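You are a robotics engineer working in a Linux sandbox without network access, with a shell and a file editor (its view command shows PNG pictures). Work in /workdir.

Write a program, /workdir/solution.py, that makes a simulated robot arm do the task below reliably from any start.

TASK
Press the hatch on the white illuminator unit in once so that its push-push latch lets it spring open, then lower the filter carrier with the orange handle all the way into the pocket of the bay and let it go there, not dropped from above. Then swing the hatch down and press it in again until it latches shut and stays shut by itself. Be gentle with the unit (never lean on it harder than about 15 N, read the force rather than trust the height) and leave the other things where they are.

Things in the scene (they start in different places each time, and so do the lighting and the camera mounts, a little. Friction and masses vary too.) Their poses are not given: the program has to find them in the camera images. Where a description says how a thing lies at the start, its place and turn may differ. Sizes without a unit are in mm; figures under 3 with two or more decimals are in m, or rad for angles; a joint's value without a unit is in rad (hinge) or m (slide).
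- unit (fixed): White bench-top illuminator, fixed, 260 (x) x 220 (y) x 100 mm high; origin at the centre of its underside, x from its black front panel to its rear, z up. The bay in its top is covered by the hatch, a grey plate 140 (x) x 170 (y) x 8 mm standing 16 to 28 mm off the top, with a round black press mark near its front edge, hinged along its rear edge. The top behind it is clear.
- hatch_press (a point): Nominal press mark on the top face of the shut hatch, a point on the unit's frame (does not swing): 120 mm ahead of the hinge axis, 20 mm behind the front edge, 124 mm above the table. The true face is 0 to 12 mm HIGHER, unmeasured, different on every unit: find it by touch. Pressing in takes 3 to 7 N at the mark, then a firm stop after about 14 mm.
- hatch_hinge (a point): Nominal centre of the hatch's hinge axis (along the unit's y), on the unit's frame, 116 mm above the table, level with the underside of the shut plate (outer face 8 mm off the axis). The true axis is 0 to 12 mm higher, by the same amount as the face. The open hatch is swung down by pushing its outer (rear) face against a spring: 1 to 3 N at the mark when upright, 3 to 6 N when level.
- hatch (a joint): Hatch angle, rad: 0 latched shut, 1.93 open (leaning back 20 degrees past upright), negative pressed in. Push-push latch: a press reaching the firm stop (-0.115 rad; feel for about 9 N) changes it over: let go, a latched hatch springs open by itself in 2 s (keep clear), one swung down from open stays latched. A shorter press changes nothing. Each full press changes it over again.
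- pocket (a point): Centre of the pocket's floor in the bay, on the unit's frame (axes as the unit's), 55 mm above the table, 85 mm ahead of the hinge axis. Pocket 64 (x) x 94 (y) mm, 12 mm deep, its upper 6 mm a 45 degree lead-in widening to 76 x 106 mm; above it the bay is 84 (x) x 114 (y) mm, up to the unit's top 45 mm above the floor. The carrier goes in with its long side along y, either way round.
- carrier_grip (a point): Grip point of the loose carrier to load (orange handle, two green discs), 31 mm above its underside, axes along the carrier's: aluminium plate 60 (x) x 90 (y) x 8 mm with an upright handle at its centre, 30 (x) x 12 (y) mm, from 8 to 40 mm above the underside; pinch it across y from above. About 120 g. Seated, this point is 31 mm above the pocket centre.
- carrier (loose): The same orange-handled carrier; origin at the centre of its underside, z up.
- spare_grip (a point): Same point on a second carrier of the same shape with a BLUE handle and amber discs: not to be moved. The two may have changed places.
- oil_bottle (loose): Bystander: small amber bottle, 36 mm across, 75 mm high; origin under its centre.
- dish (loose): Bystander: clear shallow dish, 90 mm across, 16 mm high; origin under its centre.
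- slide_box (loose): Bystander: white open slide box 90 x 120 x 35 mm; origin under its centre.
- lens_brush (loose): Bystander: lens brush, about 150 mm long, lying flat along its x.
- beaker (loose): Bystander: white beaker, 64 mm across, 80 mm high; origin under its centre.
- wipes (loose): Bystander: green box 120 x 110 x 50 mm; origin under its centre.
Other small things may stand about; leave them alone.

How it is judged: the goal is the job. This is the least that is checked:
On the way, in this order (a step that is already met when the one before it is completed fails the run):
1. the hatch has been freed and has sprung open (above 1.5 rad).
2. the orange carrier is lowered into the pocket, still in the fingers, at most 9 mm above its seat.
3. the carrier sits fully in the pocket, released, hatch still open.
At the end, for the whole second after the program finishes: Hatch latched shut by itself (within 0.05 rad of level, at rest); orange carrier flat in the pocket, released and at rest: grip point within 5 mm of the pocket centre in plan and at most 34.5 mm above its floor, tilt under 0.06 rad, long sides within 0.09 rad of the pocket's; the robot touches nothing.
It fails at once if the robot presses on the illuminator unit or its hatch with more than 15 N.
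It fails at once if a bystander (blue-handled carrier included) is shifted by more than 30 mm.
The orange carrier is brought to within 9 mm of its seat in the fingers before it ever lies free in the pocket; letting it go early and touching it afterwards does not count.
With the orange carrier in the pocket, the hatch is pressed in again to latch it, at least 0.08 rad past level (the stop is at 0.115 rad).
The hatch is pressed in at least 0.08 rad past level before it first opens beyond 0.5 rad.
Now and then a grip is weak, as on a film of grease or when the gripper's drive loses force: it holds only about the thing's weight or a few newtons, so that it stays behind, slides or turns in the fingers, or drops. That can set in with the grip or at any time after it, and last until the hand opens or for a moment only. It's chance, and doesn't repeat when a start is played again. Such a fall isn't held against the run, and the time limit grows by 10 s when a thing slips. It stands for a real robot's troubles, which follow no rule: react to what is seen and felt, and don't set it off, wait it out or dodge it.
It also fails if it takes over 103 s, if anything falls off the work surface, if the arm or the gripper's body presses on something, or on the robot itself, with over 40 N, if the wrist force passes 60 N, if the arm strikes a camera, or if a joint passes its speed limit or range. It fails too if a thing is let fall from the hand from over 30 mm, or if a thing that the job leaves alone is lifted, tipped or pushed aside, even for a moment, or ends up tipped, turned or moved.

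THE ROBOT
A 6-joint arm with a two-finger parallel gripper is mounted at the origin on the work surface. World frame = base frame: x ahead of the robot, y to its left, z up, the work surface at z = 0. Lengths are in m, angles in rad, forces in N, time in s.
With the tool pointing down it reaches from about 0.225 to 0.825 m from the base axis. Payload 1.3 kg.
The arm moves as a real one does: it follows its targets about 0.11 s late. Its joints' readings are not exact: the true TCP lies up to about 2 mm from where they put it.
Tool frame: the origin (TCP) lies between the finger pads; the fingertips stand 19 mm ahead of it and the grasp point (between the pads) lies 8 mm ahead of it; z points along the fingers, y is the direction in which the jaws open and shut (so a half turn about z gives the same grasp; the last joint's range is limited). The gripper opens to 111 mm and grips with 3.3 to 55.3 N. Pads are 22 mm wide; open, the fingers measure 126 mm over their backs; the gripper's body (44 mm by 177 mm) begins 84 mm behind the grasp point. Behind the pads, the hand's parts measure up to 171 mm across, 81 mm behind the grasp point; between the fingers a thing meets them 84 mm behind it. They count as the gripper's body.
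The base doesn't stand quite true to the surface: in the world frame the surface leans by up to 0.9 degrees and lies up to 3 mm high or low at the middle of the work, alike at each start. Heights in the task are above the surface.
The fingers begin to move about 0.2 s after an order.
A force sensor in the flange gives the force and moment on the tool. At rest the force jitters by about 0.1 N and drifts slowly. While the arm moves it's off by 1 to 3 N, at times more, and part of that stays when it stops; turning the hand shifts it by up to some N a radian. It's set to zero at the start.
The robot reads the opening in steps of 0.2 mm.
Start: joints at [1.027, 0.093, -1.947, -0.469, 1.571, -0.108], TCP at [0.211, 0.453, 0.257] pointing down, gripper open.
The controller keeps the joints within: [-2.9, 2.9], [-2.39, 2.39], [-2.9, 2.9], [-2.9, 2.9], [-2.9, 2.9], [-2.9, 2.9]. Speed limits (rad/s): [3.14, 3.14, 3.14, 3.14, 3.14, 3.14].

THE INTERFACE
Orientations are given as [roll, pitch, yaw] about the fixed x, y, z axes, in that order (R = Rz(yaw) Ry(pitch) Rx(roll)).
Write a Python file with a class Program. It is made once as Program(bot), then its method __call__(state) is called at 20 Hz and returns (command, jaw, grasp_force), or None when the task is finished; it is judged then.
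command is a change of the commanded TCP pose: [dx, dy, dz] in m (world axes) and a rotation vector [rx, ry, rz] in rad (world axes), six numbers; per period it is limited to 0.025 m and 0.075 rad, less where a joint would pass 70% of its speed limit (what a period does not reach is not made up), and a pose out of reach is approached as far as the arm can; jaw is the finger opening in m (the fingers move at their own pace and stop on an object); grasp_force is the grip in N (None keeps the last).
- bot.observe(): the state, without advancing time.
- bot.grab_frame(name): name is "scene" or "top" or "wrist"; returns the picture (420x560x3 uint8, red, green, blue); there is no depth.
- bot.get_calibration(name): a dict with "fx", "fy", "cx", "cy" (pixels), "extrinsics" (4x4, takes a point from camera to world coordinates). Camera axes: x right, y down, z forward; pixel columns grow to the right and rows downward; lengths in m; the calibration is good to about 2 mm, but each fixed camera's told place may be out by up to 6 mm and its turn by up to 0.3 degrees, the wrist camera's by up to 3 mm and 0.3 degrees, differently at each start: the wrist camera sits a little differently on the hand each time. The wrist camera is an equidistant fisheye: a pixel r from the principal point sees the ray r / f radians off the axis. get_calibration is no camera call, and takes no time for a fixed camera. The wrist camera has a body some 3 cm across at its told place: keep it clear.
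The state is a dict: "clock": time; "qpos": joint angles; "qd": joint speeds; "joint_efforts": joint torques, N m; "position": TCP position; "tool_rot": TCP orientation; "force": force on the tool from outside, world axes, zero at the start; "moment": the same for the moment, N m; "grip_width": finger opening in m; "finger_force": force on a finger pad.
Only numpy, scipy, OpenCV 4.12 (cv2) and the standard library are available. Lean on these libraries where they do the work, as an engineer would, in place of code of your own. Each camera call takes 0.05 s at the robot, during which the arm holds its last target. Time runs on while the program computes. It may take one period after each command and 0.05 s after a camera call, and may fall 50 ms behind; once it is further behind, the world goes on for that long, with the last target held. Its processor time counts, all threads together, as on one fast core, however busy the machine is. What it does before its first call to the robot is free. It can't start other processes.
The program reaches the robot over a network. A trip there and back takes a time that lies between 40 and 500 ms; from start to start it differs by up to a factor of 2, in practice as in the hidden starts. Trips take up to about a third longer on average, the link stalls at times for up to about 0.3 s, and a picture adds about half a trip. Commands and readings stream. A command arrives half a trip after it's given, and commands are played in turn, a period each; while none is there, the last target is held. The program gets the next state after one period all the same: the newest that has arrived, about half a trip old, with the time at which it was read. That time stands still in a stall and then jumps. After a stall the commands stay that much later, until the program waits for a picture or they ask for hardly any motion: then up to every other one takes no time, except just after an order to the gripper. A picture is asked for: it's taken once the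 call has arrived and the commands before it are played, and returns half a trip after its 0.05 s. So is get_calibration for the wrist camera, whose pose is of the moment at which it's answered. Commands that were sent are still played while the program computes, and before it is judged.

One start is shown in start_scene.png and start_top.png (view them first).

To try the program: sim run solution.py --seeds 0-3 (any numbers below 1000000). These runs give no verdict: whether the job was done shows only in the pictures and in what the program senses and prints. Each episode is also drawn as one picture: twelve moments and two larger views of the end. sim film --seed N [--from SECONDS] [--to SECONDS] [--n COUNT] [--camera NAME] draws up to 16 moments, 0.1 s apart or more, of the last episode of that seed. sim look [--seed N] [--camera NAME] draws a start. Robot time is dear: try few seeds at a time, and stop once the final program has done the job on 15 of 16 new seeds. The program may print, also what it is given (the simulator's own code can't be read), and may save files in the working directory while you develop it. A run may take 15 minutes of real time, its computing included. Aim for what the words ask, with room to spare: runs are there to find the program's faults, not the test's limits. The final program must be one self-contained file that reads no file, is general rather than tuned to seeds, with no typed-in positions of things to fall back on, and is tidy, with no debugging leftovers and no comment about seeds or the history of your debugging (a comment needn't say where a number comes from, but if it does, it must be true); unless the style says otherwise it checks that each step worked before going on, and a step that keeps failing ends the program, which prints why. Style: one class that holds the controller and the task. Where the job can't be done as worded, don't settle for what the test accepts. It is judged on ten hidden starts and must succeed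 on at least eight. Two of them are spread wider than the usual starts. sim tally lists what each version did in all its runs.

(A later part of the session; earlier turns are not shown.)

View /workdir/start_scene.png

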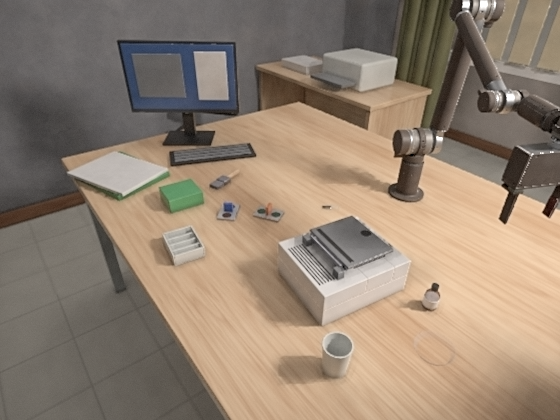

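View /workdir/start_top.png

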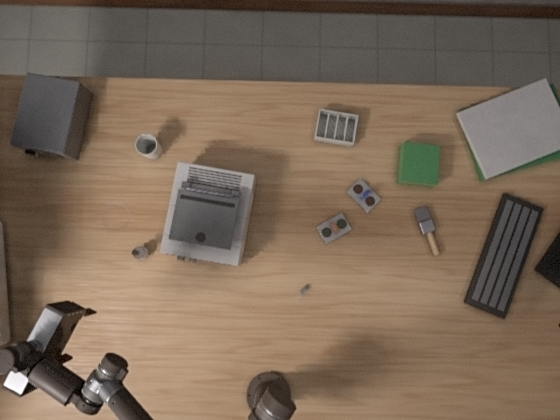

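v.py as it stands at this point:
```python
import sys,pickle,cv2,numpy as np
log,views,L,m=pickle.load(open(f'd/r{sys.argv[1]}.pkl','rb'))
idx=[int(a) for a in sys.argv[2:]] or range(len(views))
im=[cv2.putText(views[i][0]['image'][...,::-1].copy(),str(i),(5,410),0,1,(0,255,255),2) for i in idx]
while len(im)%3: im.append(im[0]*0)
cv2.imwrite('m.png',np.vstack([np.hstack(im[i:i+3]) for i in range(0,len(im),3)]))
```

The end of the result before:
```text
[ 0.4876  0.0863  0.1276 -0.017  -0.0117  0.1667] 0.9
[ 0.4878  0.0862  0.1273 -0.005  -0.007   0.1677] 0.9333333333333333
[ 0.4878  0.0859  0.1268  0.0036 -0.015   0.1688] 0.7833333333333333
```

```bash
cd /workdir; cat > ex1.py <<'E'

_Q=Program
class Program(_Q):
    def ang(s,zero,tag):
        v=s.look();H=at_height(s.unit,s.face_z)@pose(HINGE_X,0,-PLATE)
        best=max((_fe(v,HATCH_EDGES-[HINGE_X,0,-PLATE,0,0,0],H@pose(pitch=a),[0,1,2,4,5],reaches=(6,3,3)) for a in (0,-.1,.1)),key=lambda r:r[1])
        print(tag,f"{s.state['clock']:.1f} cmd {s.target[2,3]:.4f} pos {s.state['position'][2]:.4f}",(s.state['force']-zero).round(1),'hinge',coords(best[0])[[0,2,4]],'mark',(best[0]@pose(-HINGE_X,0,PLATE))[2,3].round(4),round(best[1],2))
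    def press_to_stop(s,zero,force):
        s.ang(zero,'start')
        for k in range(12):
            r=yield from s.feel_down(zero,force,s.target[2,3]-.0025,lambda p:.006 if p<6.5 else .003,give=.001)
            yield from s.wait(.2);s.ang(zero,'down')
            if r:break
        for k in range(8):
            yield from s.follow([pose(z=.003)@s.target],.02);yield from s.wait(.1);s.ang(zero,'up')
        yield from s.move(s.over_unit(-0.05, s.touch_z + 0.04),s.over_unit(-0.05, CLEAR_Z - 0.03),s.over_unit(0, CLEAR_Z), speed=0.2)
    def task(s):
        s.target=s.tool()
        yield from s.find_unit(s.look('top'))
        yield from s.open_hatch()
        zero=yield from s.swing_hatch_down()
        yield from s.press_to_stop(zero,9)
        print(s.hatch_is_shut(s.look()))
E
cat solution.py dbg.py ex1.py > dev.py; sim run dev.py --seeds 1
```

```text
seed 1: ran (55.04 s, 0.12 s of it while the program computed)
  peaks (forces smoothed over 0.04 s; joint_speed as a share of its limit): {'wrist_N': 9.09, 'joint_speed': 0.27}
  printed:
    start 7.2 cmd 0.1471 pos 0.1471 [-1.9 -0.3  1.8] hinge [ 0.6062  0.1207 -0.0568] mark 0.1219 0.72
    down 8.2 cmd 0.1444 pos 0.1451 [0.6 1.2 3. ] hinge [ 0.6062  0.1203 -0.0631] mark 0.1207 0.75
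    down 9.3 cmd 0.1417 pos 0.1418 [1.6 2.2 3.5] hinge [ 0.6063  0.1204 -0.0924] mark 0.1173 0.75
    down 10.4 cmd 0.1390 pos 0.1386 [-0.7  0.8  4.4] hinge [ 0.6064  0.1204 -0.1181] mark 0.1142 0.73
    down 11.4 cmd 0.1363 pos 0.1369 [-2.   0.   6.1] hinge [ 0.6063  0.1202 -0.1276] mark 0.1129 0.7
    down 12.6 cmd 0.1337 pos 0.1359 [-2.5  0.   8.9] hinge [ 0.6063  0.1203 -0.135 ] mark 0.1121 0.67
    down 13.3 cmd 0.1334 pos 0.1359 [-2.2 -0.   9.1] hinge [ 0.6062  0.1205 -0.1383] mark 0.1119 0.68
    up 14.4 cmd 0.1364 pos 0.1359 [0.5 0.2 9.2] hinge [ 0.6063  0.1204 -0.1353] mark 0.1121 0.72
    up 15.6 cmd 0.1394 pos 0.1371 [4.  0.4 5.8] hinge [ 0.6063  0.1202 -0.1276] mark 0.1129 0.68
    up 16.6 cmd 0.1424 pos 0.1426 [4.6 0.5 4.5] hinge [ 0.6062  0.1212 -0.0917] mark 0.1182 0.75
    up 17.8 cmd 0.1454 pos 0.1454 [ 4.2 -0.4  4.1] hinge [ 0.6063  0.1206 -0.0608] mark 0.1213 0.77
    up 18.9 cmd 0.1484 pos 0.1485 [ 4.3 -2.6  3.8] hinge [ 0.6062  0.1206 -0.0392] mark 0.1239 0.75
    up 20.0 cmd 0.1514 pos 0.1509 [ 1.4 -2.9  3.3] hinge [ 0.6064  0.1206 -0.0169] mark 0.1266 0.78
    up 21.1 cmd 0.1544 pos 0.1542 [-1.  -3.5  3.5] hinge [0.6064 0.1206 0.0065] mark 0.1293 0.8
    up 22.2 cmd 0.1574 pos 0.1576 [-1.4 -3.4  3.7] hinge [0.6064 0.1204 0.035 ] mark 0.1326 0.82
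    start 34.2 cmd 0.1530 pos 0.1525 [0.4 3.  3.9] hinge [ 0.6063  0.1202 -0.0007] mark 0.1282 0.75
    down 35.3 cmd 0.1503 pos 0.1499 [-3.   1.8  4.4] hinge [ 0.6065  0.1206 -0.0211] mark 0.126 0.73
    down 36.3 cmd 0.1476 pos 0.1484 [-1.  -0.5  4.6] hinge [ 0.6063  0.1205 -0.0352] mark 0.1243 0.77
    down 37.4 cmd 0.1449 pos 0.1453 [3.1 0.  4.4] hinge [ 0.6061  0.1206 -0.0637] mark 0.121 0.73
    down 38.5 cmd 0.1422 pos 0.1415 [ 1.3 -0.9  4.4] hinge [ 0.6062  0.1204 -0.0955] mark 0.1169 0.7
    down 39.6 cmd 0.1395 pos 0.1390 [-4.  -1.8  5.7] hinge [ 0.6063  0.1207 -0.1183] mark 0.1144 0.65
    down 40.7 cmd 0.1368 pos 0.1376 [-2.  -0.4  5.3] hinge [ 0.6063  0.1205 -0.1261] mark 0.1134 0.7
    down 41.8 cmd 0.1341 pos 0.1360 [-2.9 -0.5  9.1] hinge [ 0.6063  0.1202 -0.1329] mark 0.1122 0.68
    down 42.4 cmd 0.1341 pos 0.1359 [-2.9 -0.4  9. ] hinge [ 0.6063  0.1202 -0.1332] mark 0.1121 0.68
    up 43.5 cmd 0.1371 pos 0.1359 [ 0.1 -0.   9.3] hinge [ 0.6063  0.1202 -0.133 ] mark 0.1122 0.68
    up 44.6 cmd 0.1401 pos 0.1371 [ 4.1 -0.3  5.5] hinge [ 0.6063  0.1202 -0.1281] mark 0.1128 0.67
    up 45.7 cmd 0.1431 pos 0.1434 [4.8 0.6 4.2] hinge [ 0.6063  0.1209 -0.0804] mark 0.1193 0.77
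    up 46.8 cmd 0.1461 pos 0.1458 [3.2 0.2 4.3] hinge [ 0.6063  0.1205 -0.0564] mark 0.1217 0.73
    up 47.9 cmd 0.1491 pos 0.1490 [2.6 0.1 4. ] hinge [ 0.6063  0.1206 -0.0308] mark 0.1249 0.8
    up 49.0 cmd 0.1521 pos 0.1522 [2.4 0.6 3.5] hinge [ 0.6063  0.1205 -0.0088] mark 0.1275 0.75
    up 50.2 cmd 0.1551 pos 0.1554 [3.9 0.  3.6] hinge [0.6064 0.1204 0.0206] mark 0.1309 0.77
    up 51.3 cmd 0.1581 pos 0.1579 [2.5 0.1 3.3] hinge [0.6065 0.1206 0.0345] mark 0.1327 0.83
    False
    log 409.507
seed 1 drawn, picture: /workdir/pics/film_5_1.png
1 run
```

```bash
cd /workdir; cat > ex2.py <<'E'

_Q=Program
class Program(_Q):
    def task(s):
        s.target=s.tool()
        yield from s.find_unit(s.look('top'))
        yield from s.open_hatch()
        zero=yield from s.swing_hatch_down()
        for z,dwell in [(.142,0),(.140,0),(.1385,0),(.137,0),(.1355,0),(.134,0),(.134,0),(.137,1.5),(.137,1.5),(.134,1.5),(.134,1.5),(.134,0)]:
            n=len(s.log)
            yield from s.follow([s.over_unit(-.0015,z)],.03)
            yield from s.wait(dwell)
            yield from s.follow([s.over_unit(0,.160)],.04)
            yield from s.wait(.6)
            L=[l[0] for l in s.log[n:]]
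            print(f"{s.state['clock']:.1f}",z,dwell,'min z',round(min(l['position'][2] for l in L),4),'max F',round(max(l['force'][2]-zero[2] for l in L),1),'top F',(s.state['force']-zero).round(1),s.state['finger_force'])
E
cat solution.py dbg.py ex2.py > dev.py; sim run dev.py --seeds 1
```

```text
seed 1: ran (62.88 s)
  peaks (forces smoothed over 0.04 s; joint_speed as a share of its limit): {'wrist_N': 10.96, 'joint_speed': 0.27}
  printed:
    23.8 0.142 0 min z 0.1414 max F 5.6 top F [-3.9 -1.   4.5] 2.068459859840459
    26.4 0.14 0 min z 0.1391 max F 5.6 top F [-4.2 -1.   4.2] 2.0103366583498428
    29.1 0.1385 0 min z 0.1373 max F 6.1 top F [ 0.2  0.4 -0.4] 0.0
    31.9 0.137 0 min z 0.1372 max F 7.1 top F [-4.1 -0.5  4.1] 1.9836678443502365
    34.8 0.1355 0 min z 0.1382 max F 6.8 top F [ 1.6 -0.2  3.4] 1.850160598586399
    37.8 0.134 0 min z 0.1359 max F 9.3 top F [ 3.2 -0.8  3.3] 1.8142833553019955
    40.8 0.134 0 min z 0.1358 max F 9.5 top F [ 2.9 -0.5  3.5] 1.8230212483769037
    45.1 0.137 1.5 min z 0.1371 max F 6.5 top F [-0.7 -0.2  3.7] 1.915566806019342
    49.4 0.137 1.5 min z 0.1388 max F 6.4 top F [-0.2 -0.3  4.2] 1.907499527951586
    53.9 0.134 1.5 min z 0.1364 max F 8.5 top F [1.9 0.3 3.5] 1.8376071871884392
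    58.4 0.134 1.5 min z 0.1357 max F 9.6 top F [0.3 0.3 3.9] 1.8826015038581545
    61.4 0.134 0 min z 0.136 max F 9.0 top F [3.  1.2 3.5] 1.7990846254156168
    log 409.507
seed 1 drawn, picture: /workdir/pics/film_6_1.png
1 run
```

```bash
cd /workdir; cat > pl.py <<'E'
import pickle,numpy as np,sys,cv2
log,views,L,m=pickle.load(open(f'd/r{sys.argv[1]}.pkl','rb'));a,b=map(float,sys.argv[2:4])
S=[(l[0],l[1]) for l in log if a<l[0]['clock']<b]
t=np.array([s['clock'] for s,_ in S]);im=np.full((900,1800,3),255,'u1')
def pl(y,lo,hi,c): cv2.polylines(im,[np.c_[(t-a)/(b-a)*1800,900-(np.array(y)-lo)/(hi-lo)*900].astype('i4')],False,c,1,cv2.LINE_AA)
for k in range(0,15):cv2.line(im,(0,900-k*60),(1800,900-k*60),(220,220,220));cv2.putText(im,f'{k-3}N {.132+k*.002:.3f}',(0,900-k*60),0,.4,(0,0,0))
pl([s['position'][2] for s,_ in S],.132,.162,(255,0,0));pl([T[2,3] for _,T in S],.132,.162,(255,200,150))
pl([s['force'][2]+.6 for s,_ in S],-3,12,(0,0,255));pl([s['force'][0]+4.7 for s,_ in S],-3,12,(0,160,0));pl([s['finger_force']*2 for s,_ in S],-3,12,(200,0,200))
cv2.imwrite('m.png',im)
E
python3 pl.py 409.507 24 45
```

View /workdir/m.png

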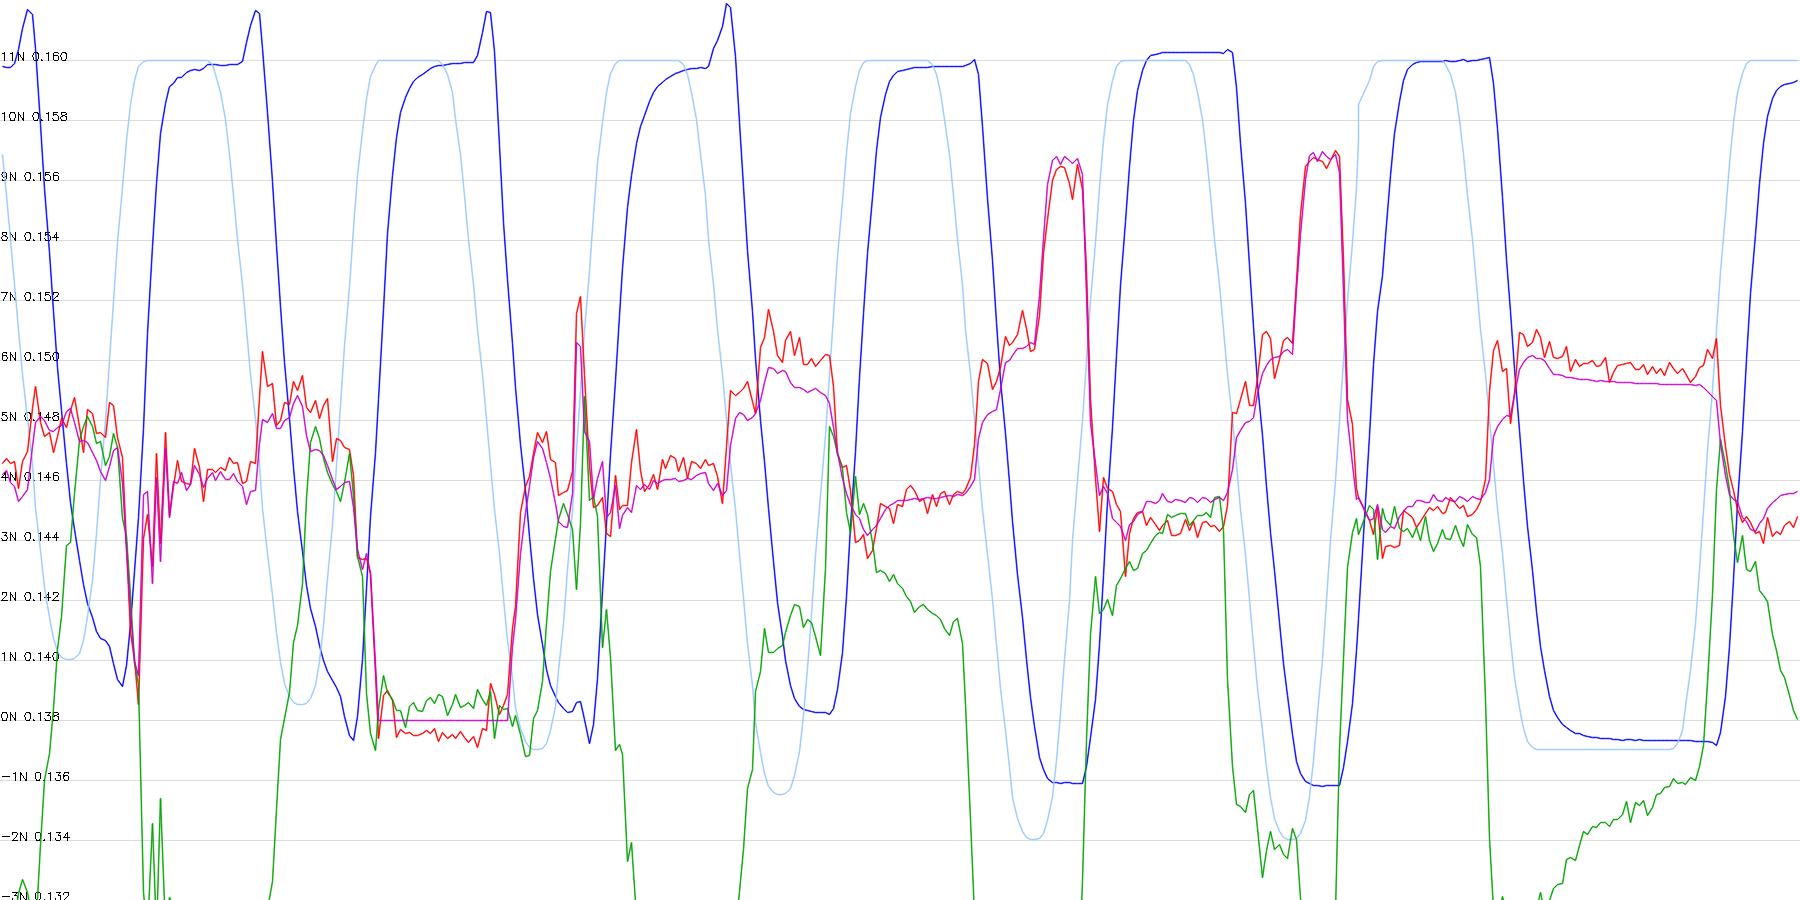

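```bash
cd /workdir; cat > ex3.py <<'E'

_Q=Program
TR=[(.134,.03,0),(.134,.015,0),(.134,.008,0),(.134,.03,1.5),(.134,.005,0),(.138,.005,.5),(.140,.005,.5),(.142,.005,.5)]
class Program(_Q):
    def press(s,zero,z,v,dwell):
        n=len(s.log)
        yield from s.follow([s.over_unit(-.001,.146)],.04) if v<.01 else s.wait(0)
        yield from s.follow([s.over_unit(-.0015,z)],v)
        yield from s.wait(dwell)
        yield from s.follow([s.over_unit(0,.158)],.05)
        yield from s.wait(.5)
        L=[l[0] for l in s.log[n:]]
        print(f"{s.state['clock']:.1f}",z,v,dwell,'min z',round(min(l['position'][2] for l in L),4),'max F',round(max(l['force'][2]-zero[2] for l in L),1),round(max(np.linalg.norm(l['force']-zero) for l in L),1),'LATCHED' if s.state['finger_force']<.5 else 'open')
        return s.state['finger_force']<.5
    def task(s):
        s.target=s.tool()
        yield from s.find_unit(s.look('top'))
        yield from s.move(s.over_unit(0,.16));zero=yield from s.resting_force()
        l=True
        for z,v,dwell in TR:
            if l: yield from s.press(zero,.134,.03,0)
            yield from s.follow([s.over_unit(.004,.175),s.over_unit(.014,.198),s.over_unit(.004,.175),s.over_unit(0,.156)],.06)
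            l=yield from s.press(zero,z,v,dwell)
E
cat solution.py dbg.py ex3.py > dev.py; sim run dev.py --seeds 1; python3 pl.py 409.507 5 50
```

View /workdir/m.png

```text
seed 1: ran (56.18 s)
  peaks (forces smoothed over 0.04 s; joint_speed as a share of its limit): {'wrist_N': 10.76, 'joint_speed': 0.28}
  printed:
    8.2 0.134 0.03 0 min z 0.1357 max F 9.8 11.6 open
    12.6 0.134 0.03 0 min z 0.1358 max F 9.4 9.5 open
    17.8 0.134 0.015 0 min z 0.1357 max F 9.7 9.8 open
    23.8 0.134 0.008 0 min z 0.1357 max F 9.9 10.1 open
    29.7 0.134 0.03 1.5 min z 0.1357 max F 9.4 9.5 open
    36.6 0.134 0.005 0 min z 0.1357 max F 10.1 10.3 open
    43.1 0.138 0.005 0.5 min z 0.1381 max F 6.2 8.0 open
    49.1 0.14 0.005 0.5 min z 0.1392 max F 5.9 8.0 open
    54.7 0.142 0.005 0.5 min z 0.141 max F 5.6 7.8 open
    log 409.507
seed 1 drawn, picture: /workdir/pics/film_7_1.png
1 run
```

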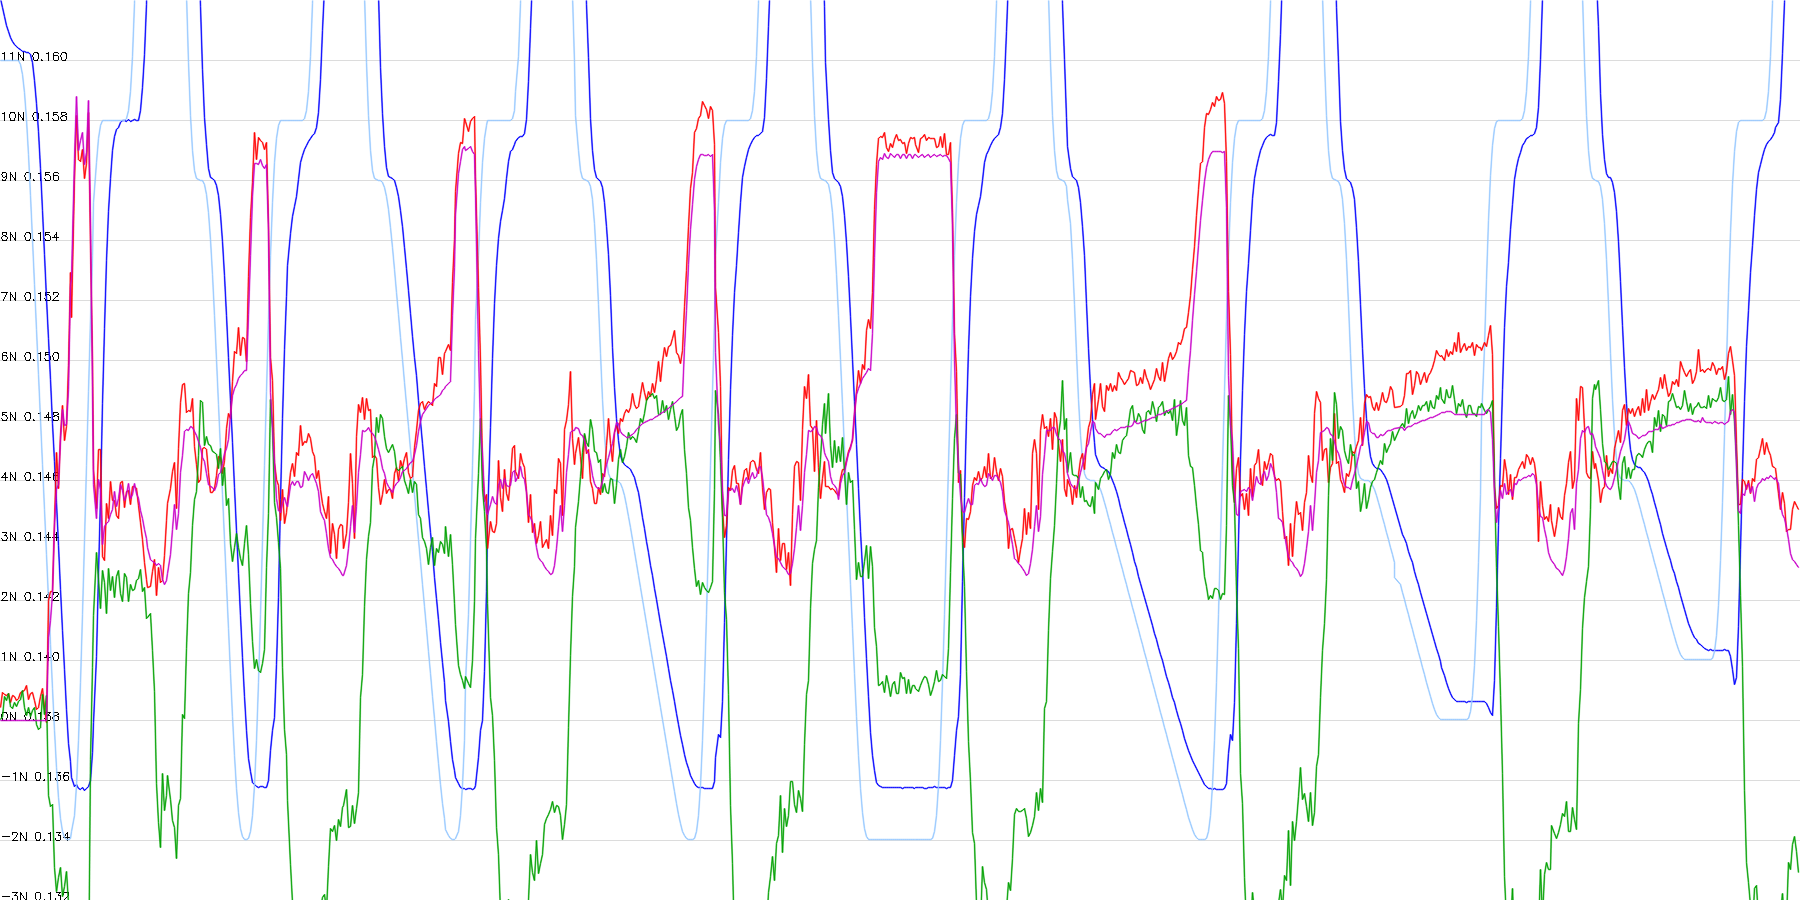

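```bash
cd /workdir; python3 - <<'E'
s=open('ex3.py').read()
s=s.replace("TR=[","TR=[(.134,.03,0),(.134,.015,1.0),(.134,.008,0),(.134,.004,0),(.134,.03,1.5)]#")
s=s.replace("            yield from s.follow([s.over_unit(.004,.175),s.over_unit(.014,.198),s.over_unit(.004,.175),s.over_unit(0,.156)],.06)\n","""            s.touch_z=.152
            yield from s.follow([s.over_unit(-0.05, s.touch_z + 0.04),s.over_unit(-0.05, CLEAR_Z - 0.03),s.over_unit(0, CLEAR_Z)],0.2)
            yield from s.wait(.3)
            zero=yield from s.swing_hatch_down()
""")
open('ex3.py','w').write(s)
E
cat solution.py dbg.py ex3.py > dev.py; sim run dev.py --seeds 1; cat > pl2.py <<'E'
import pickle,numpy as np,sys,cv2
log,views,L,m=pickle.load(open(f'd/r{sys.argv[1]}.pkl','rb'));top=float(sys.argv[2])
S=[(l[0],l[1]) for l in log if l[0]['position'][2]<top and l[0]['grip_width']<.005]
t=np.arange(len(S));a,b=0,len(S);im=np.full((900,1800,3),255,'u1');lo=top-.03
def pl(y,lo,hi,c): cv2.polylines(im,[np.c_[(t-a)/(b-a)*1800,900-(np.array(y)-lo)/(hi-lo)*900].astype('i4')],False,c,1,cv2.LINE_AA)
for k in range(0,15):cv2.line(im,(0,900-k*60),(1800,900-k*60),(220,220,220));cv2.putText(im,f'{k-3}N {lo+k*.002:.3f}',(0,900-k*60),0,.4,(0,0,0))
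for k in range(0,b,20):cv2.line(im,(k*1800//b,0),(k*1800//b,900),(235,235,235))
z=S[0][0]['force']
pl([s['position'][2] for s,_ in S],lo,top,(255,0,0));pl([T[2,3] for _,T in S],lo,top,(255,200,150))
pl([s['force'][2]-z[2] for s,_ in S],-3,12,(0,0,255));pl([s['force'][0]-z[0] for s,_ in S],-3,12,(0,160,0));pl([s['finger_force']*2 for s,_ in S],-3,12,(200,0,200))
cv2.imwrite('m.png',im)
E
python3 pl2.py 409.507 .162
```

View /workdir/m.png

```text
seed 1: ran (84.03 s)
  peaks (forces smoothed over 0.04 s; joint_speed as a share of its limit): {'wrist_N': 11.22, 'joint_speed': 0.28}
  printed:
    8.2 0.134 0.03 0 min z 0.1357 max F 9.8 11.6 open
    21.5 0.134 0.03 0 min z 0.1356 max F 9.9 11.5 open
    36.6 0.134 0.015 1.0 min z 0.1357 max F 10.6 11.7 open
    51.4 0.134 0.008 0 min z 0.1353 max F 10.7 11.8 open
    67.7 0.134 0.004 0 min z 0.1353 max F 10.4 11.4 open
    82.6 0.134 0.03 1.5 min z 0.1356 max F 10.3 11.8 open
    log 409.507
seed 1 drawn, picture: /workdir/pics/film_8_1.png
1 run
```

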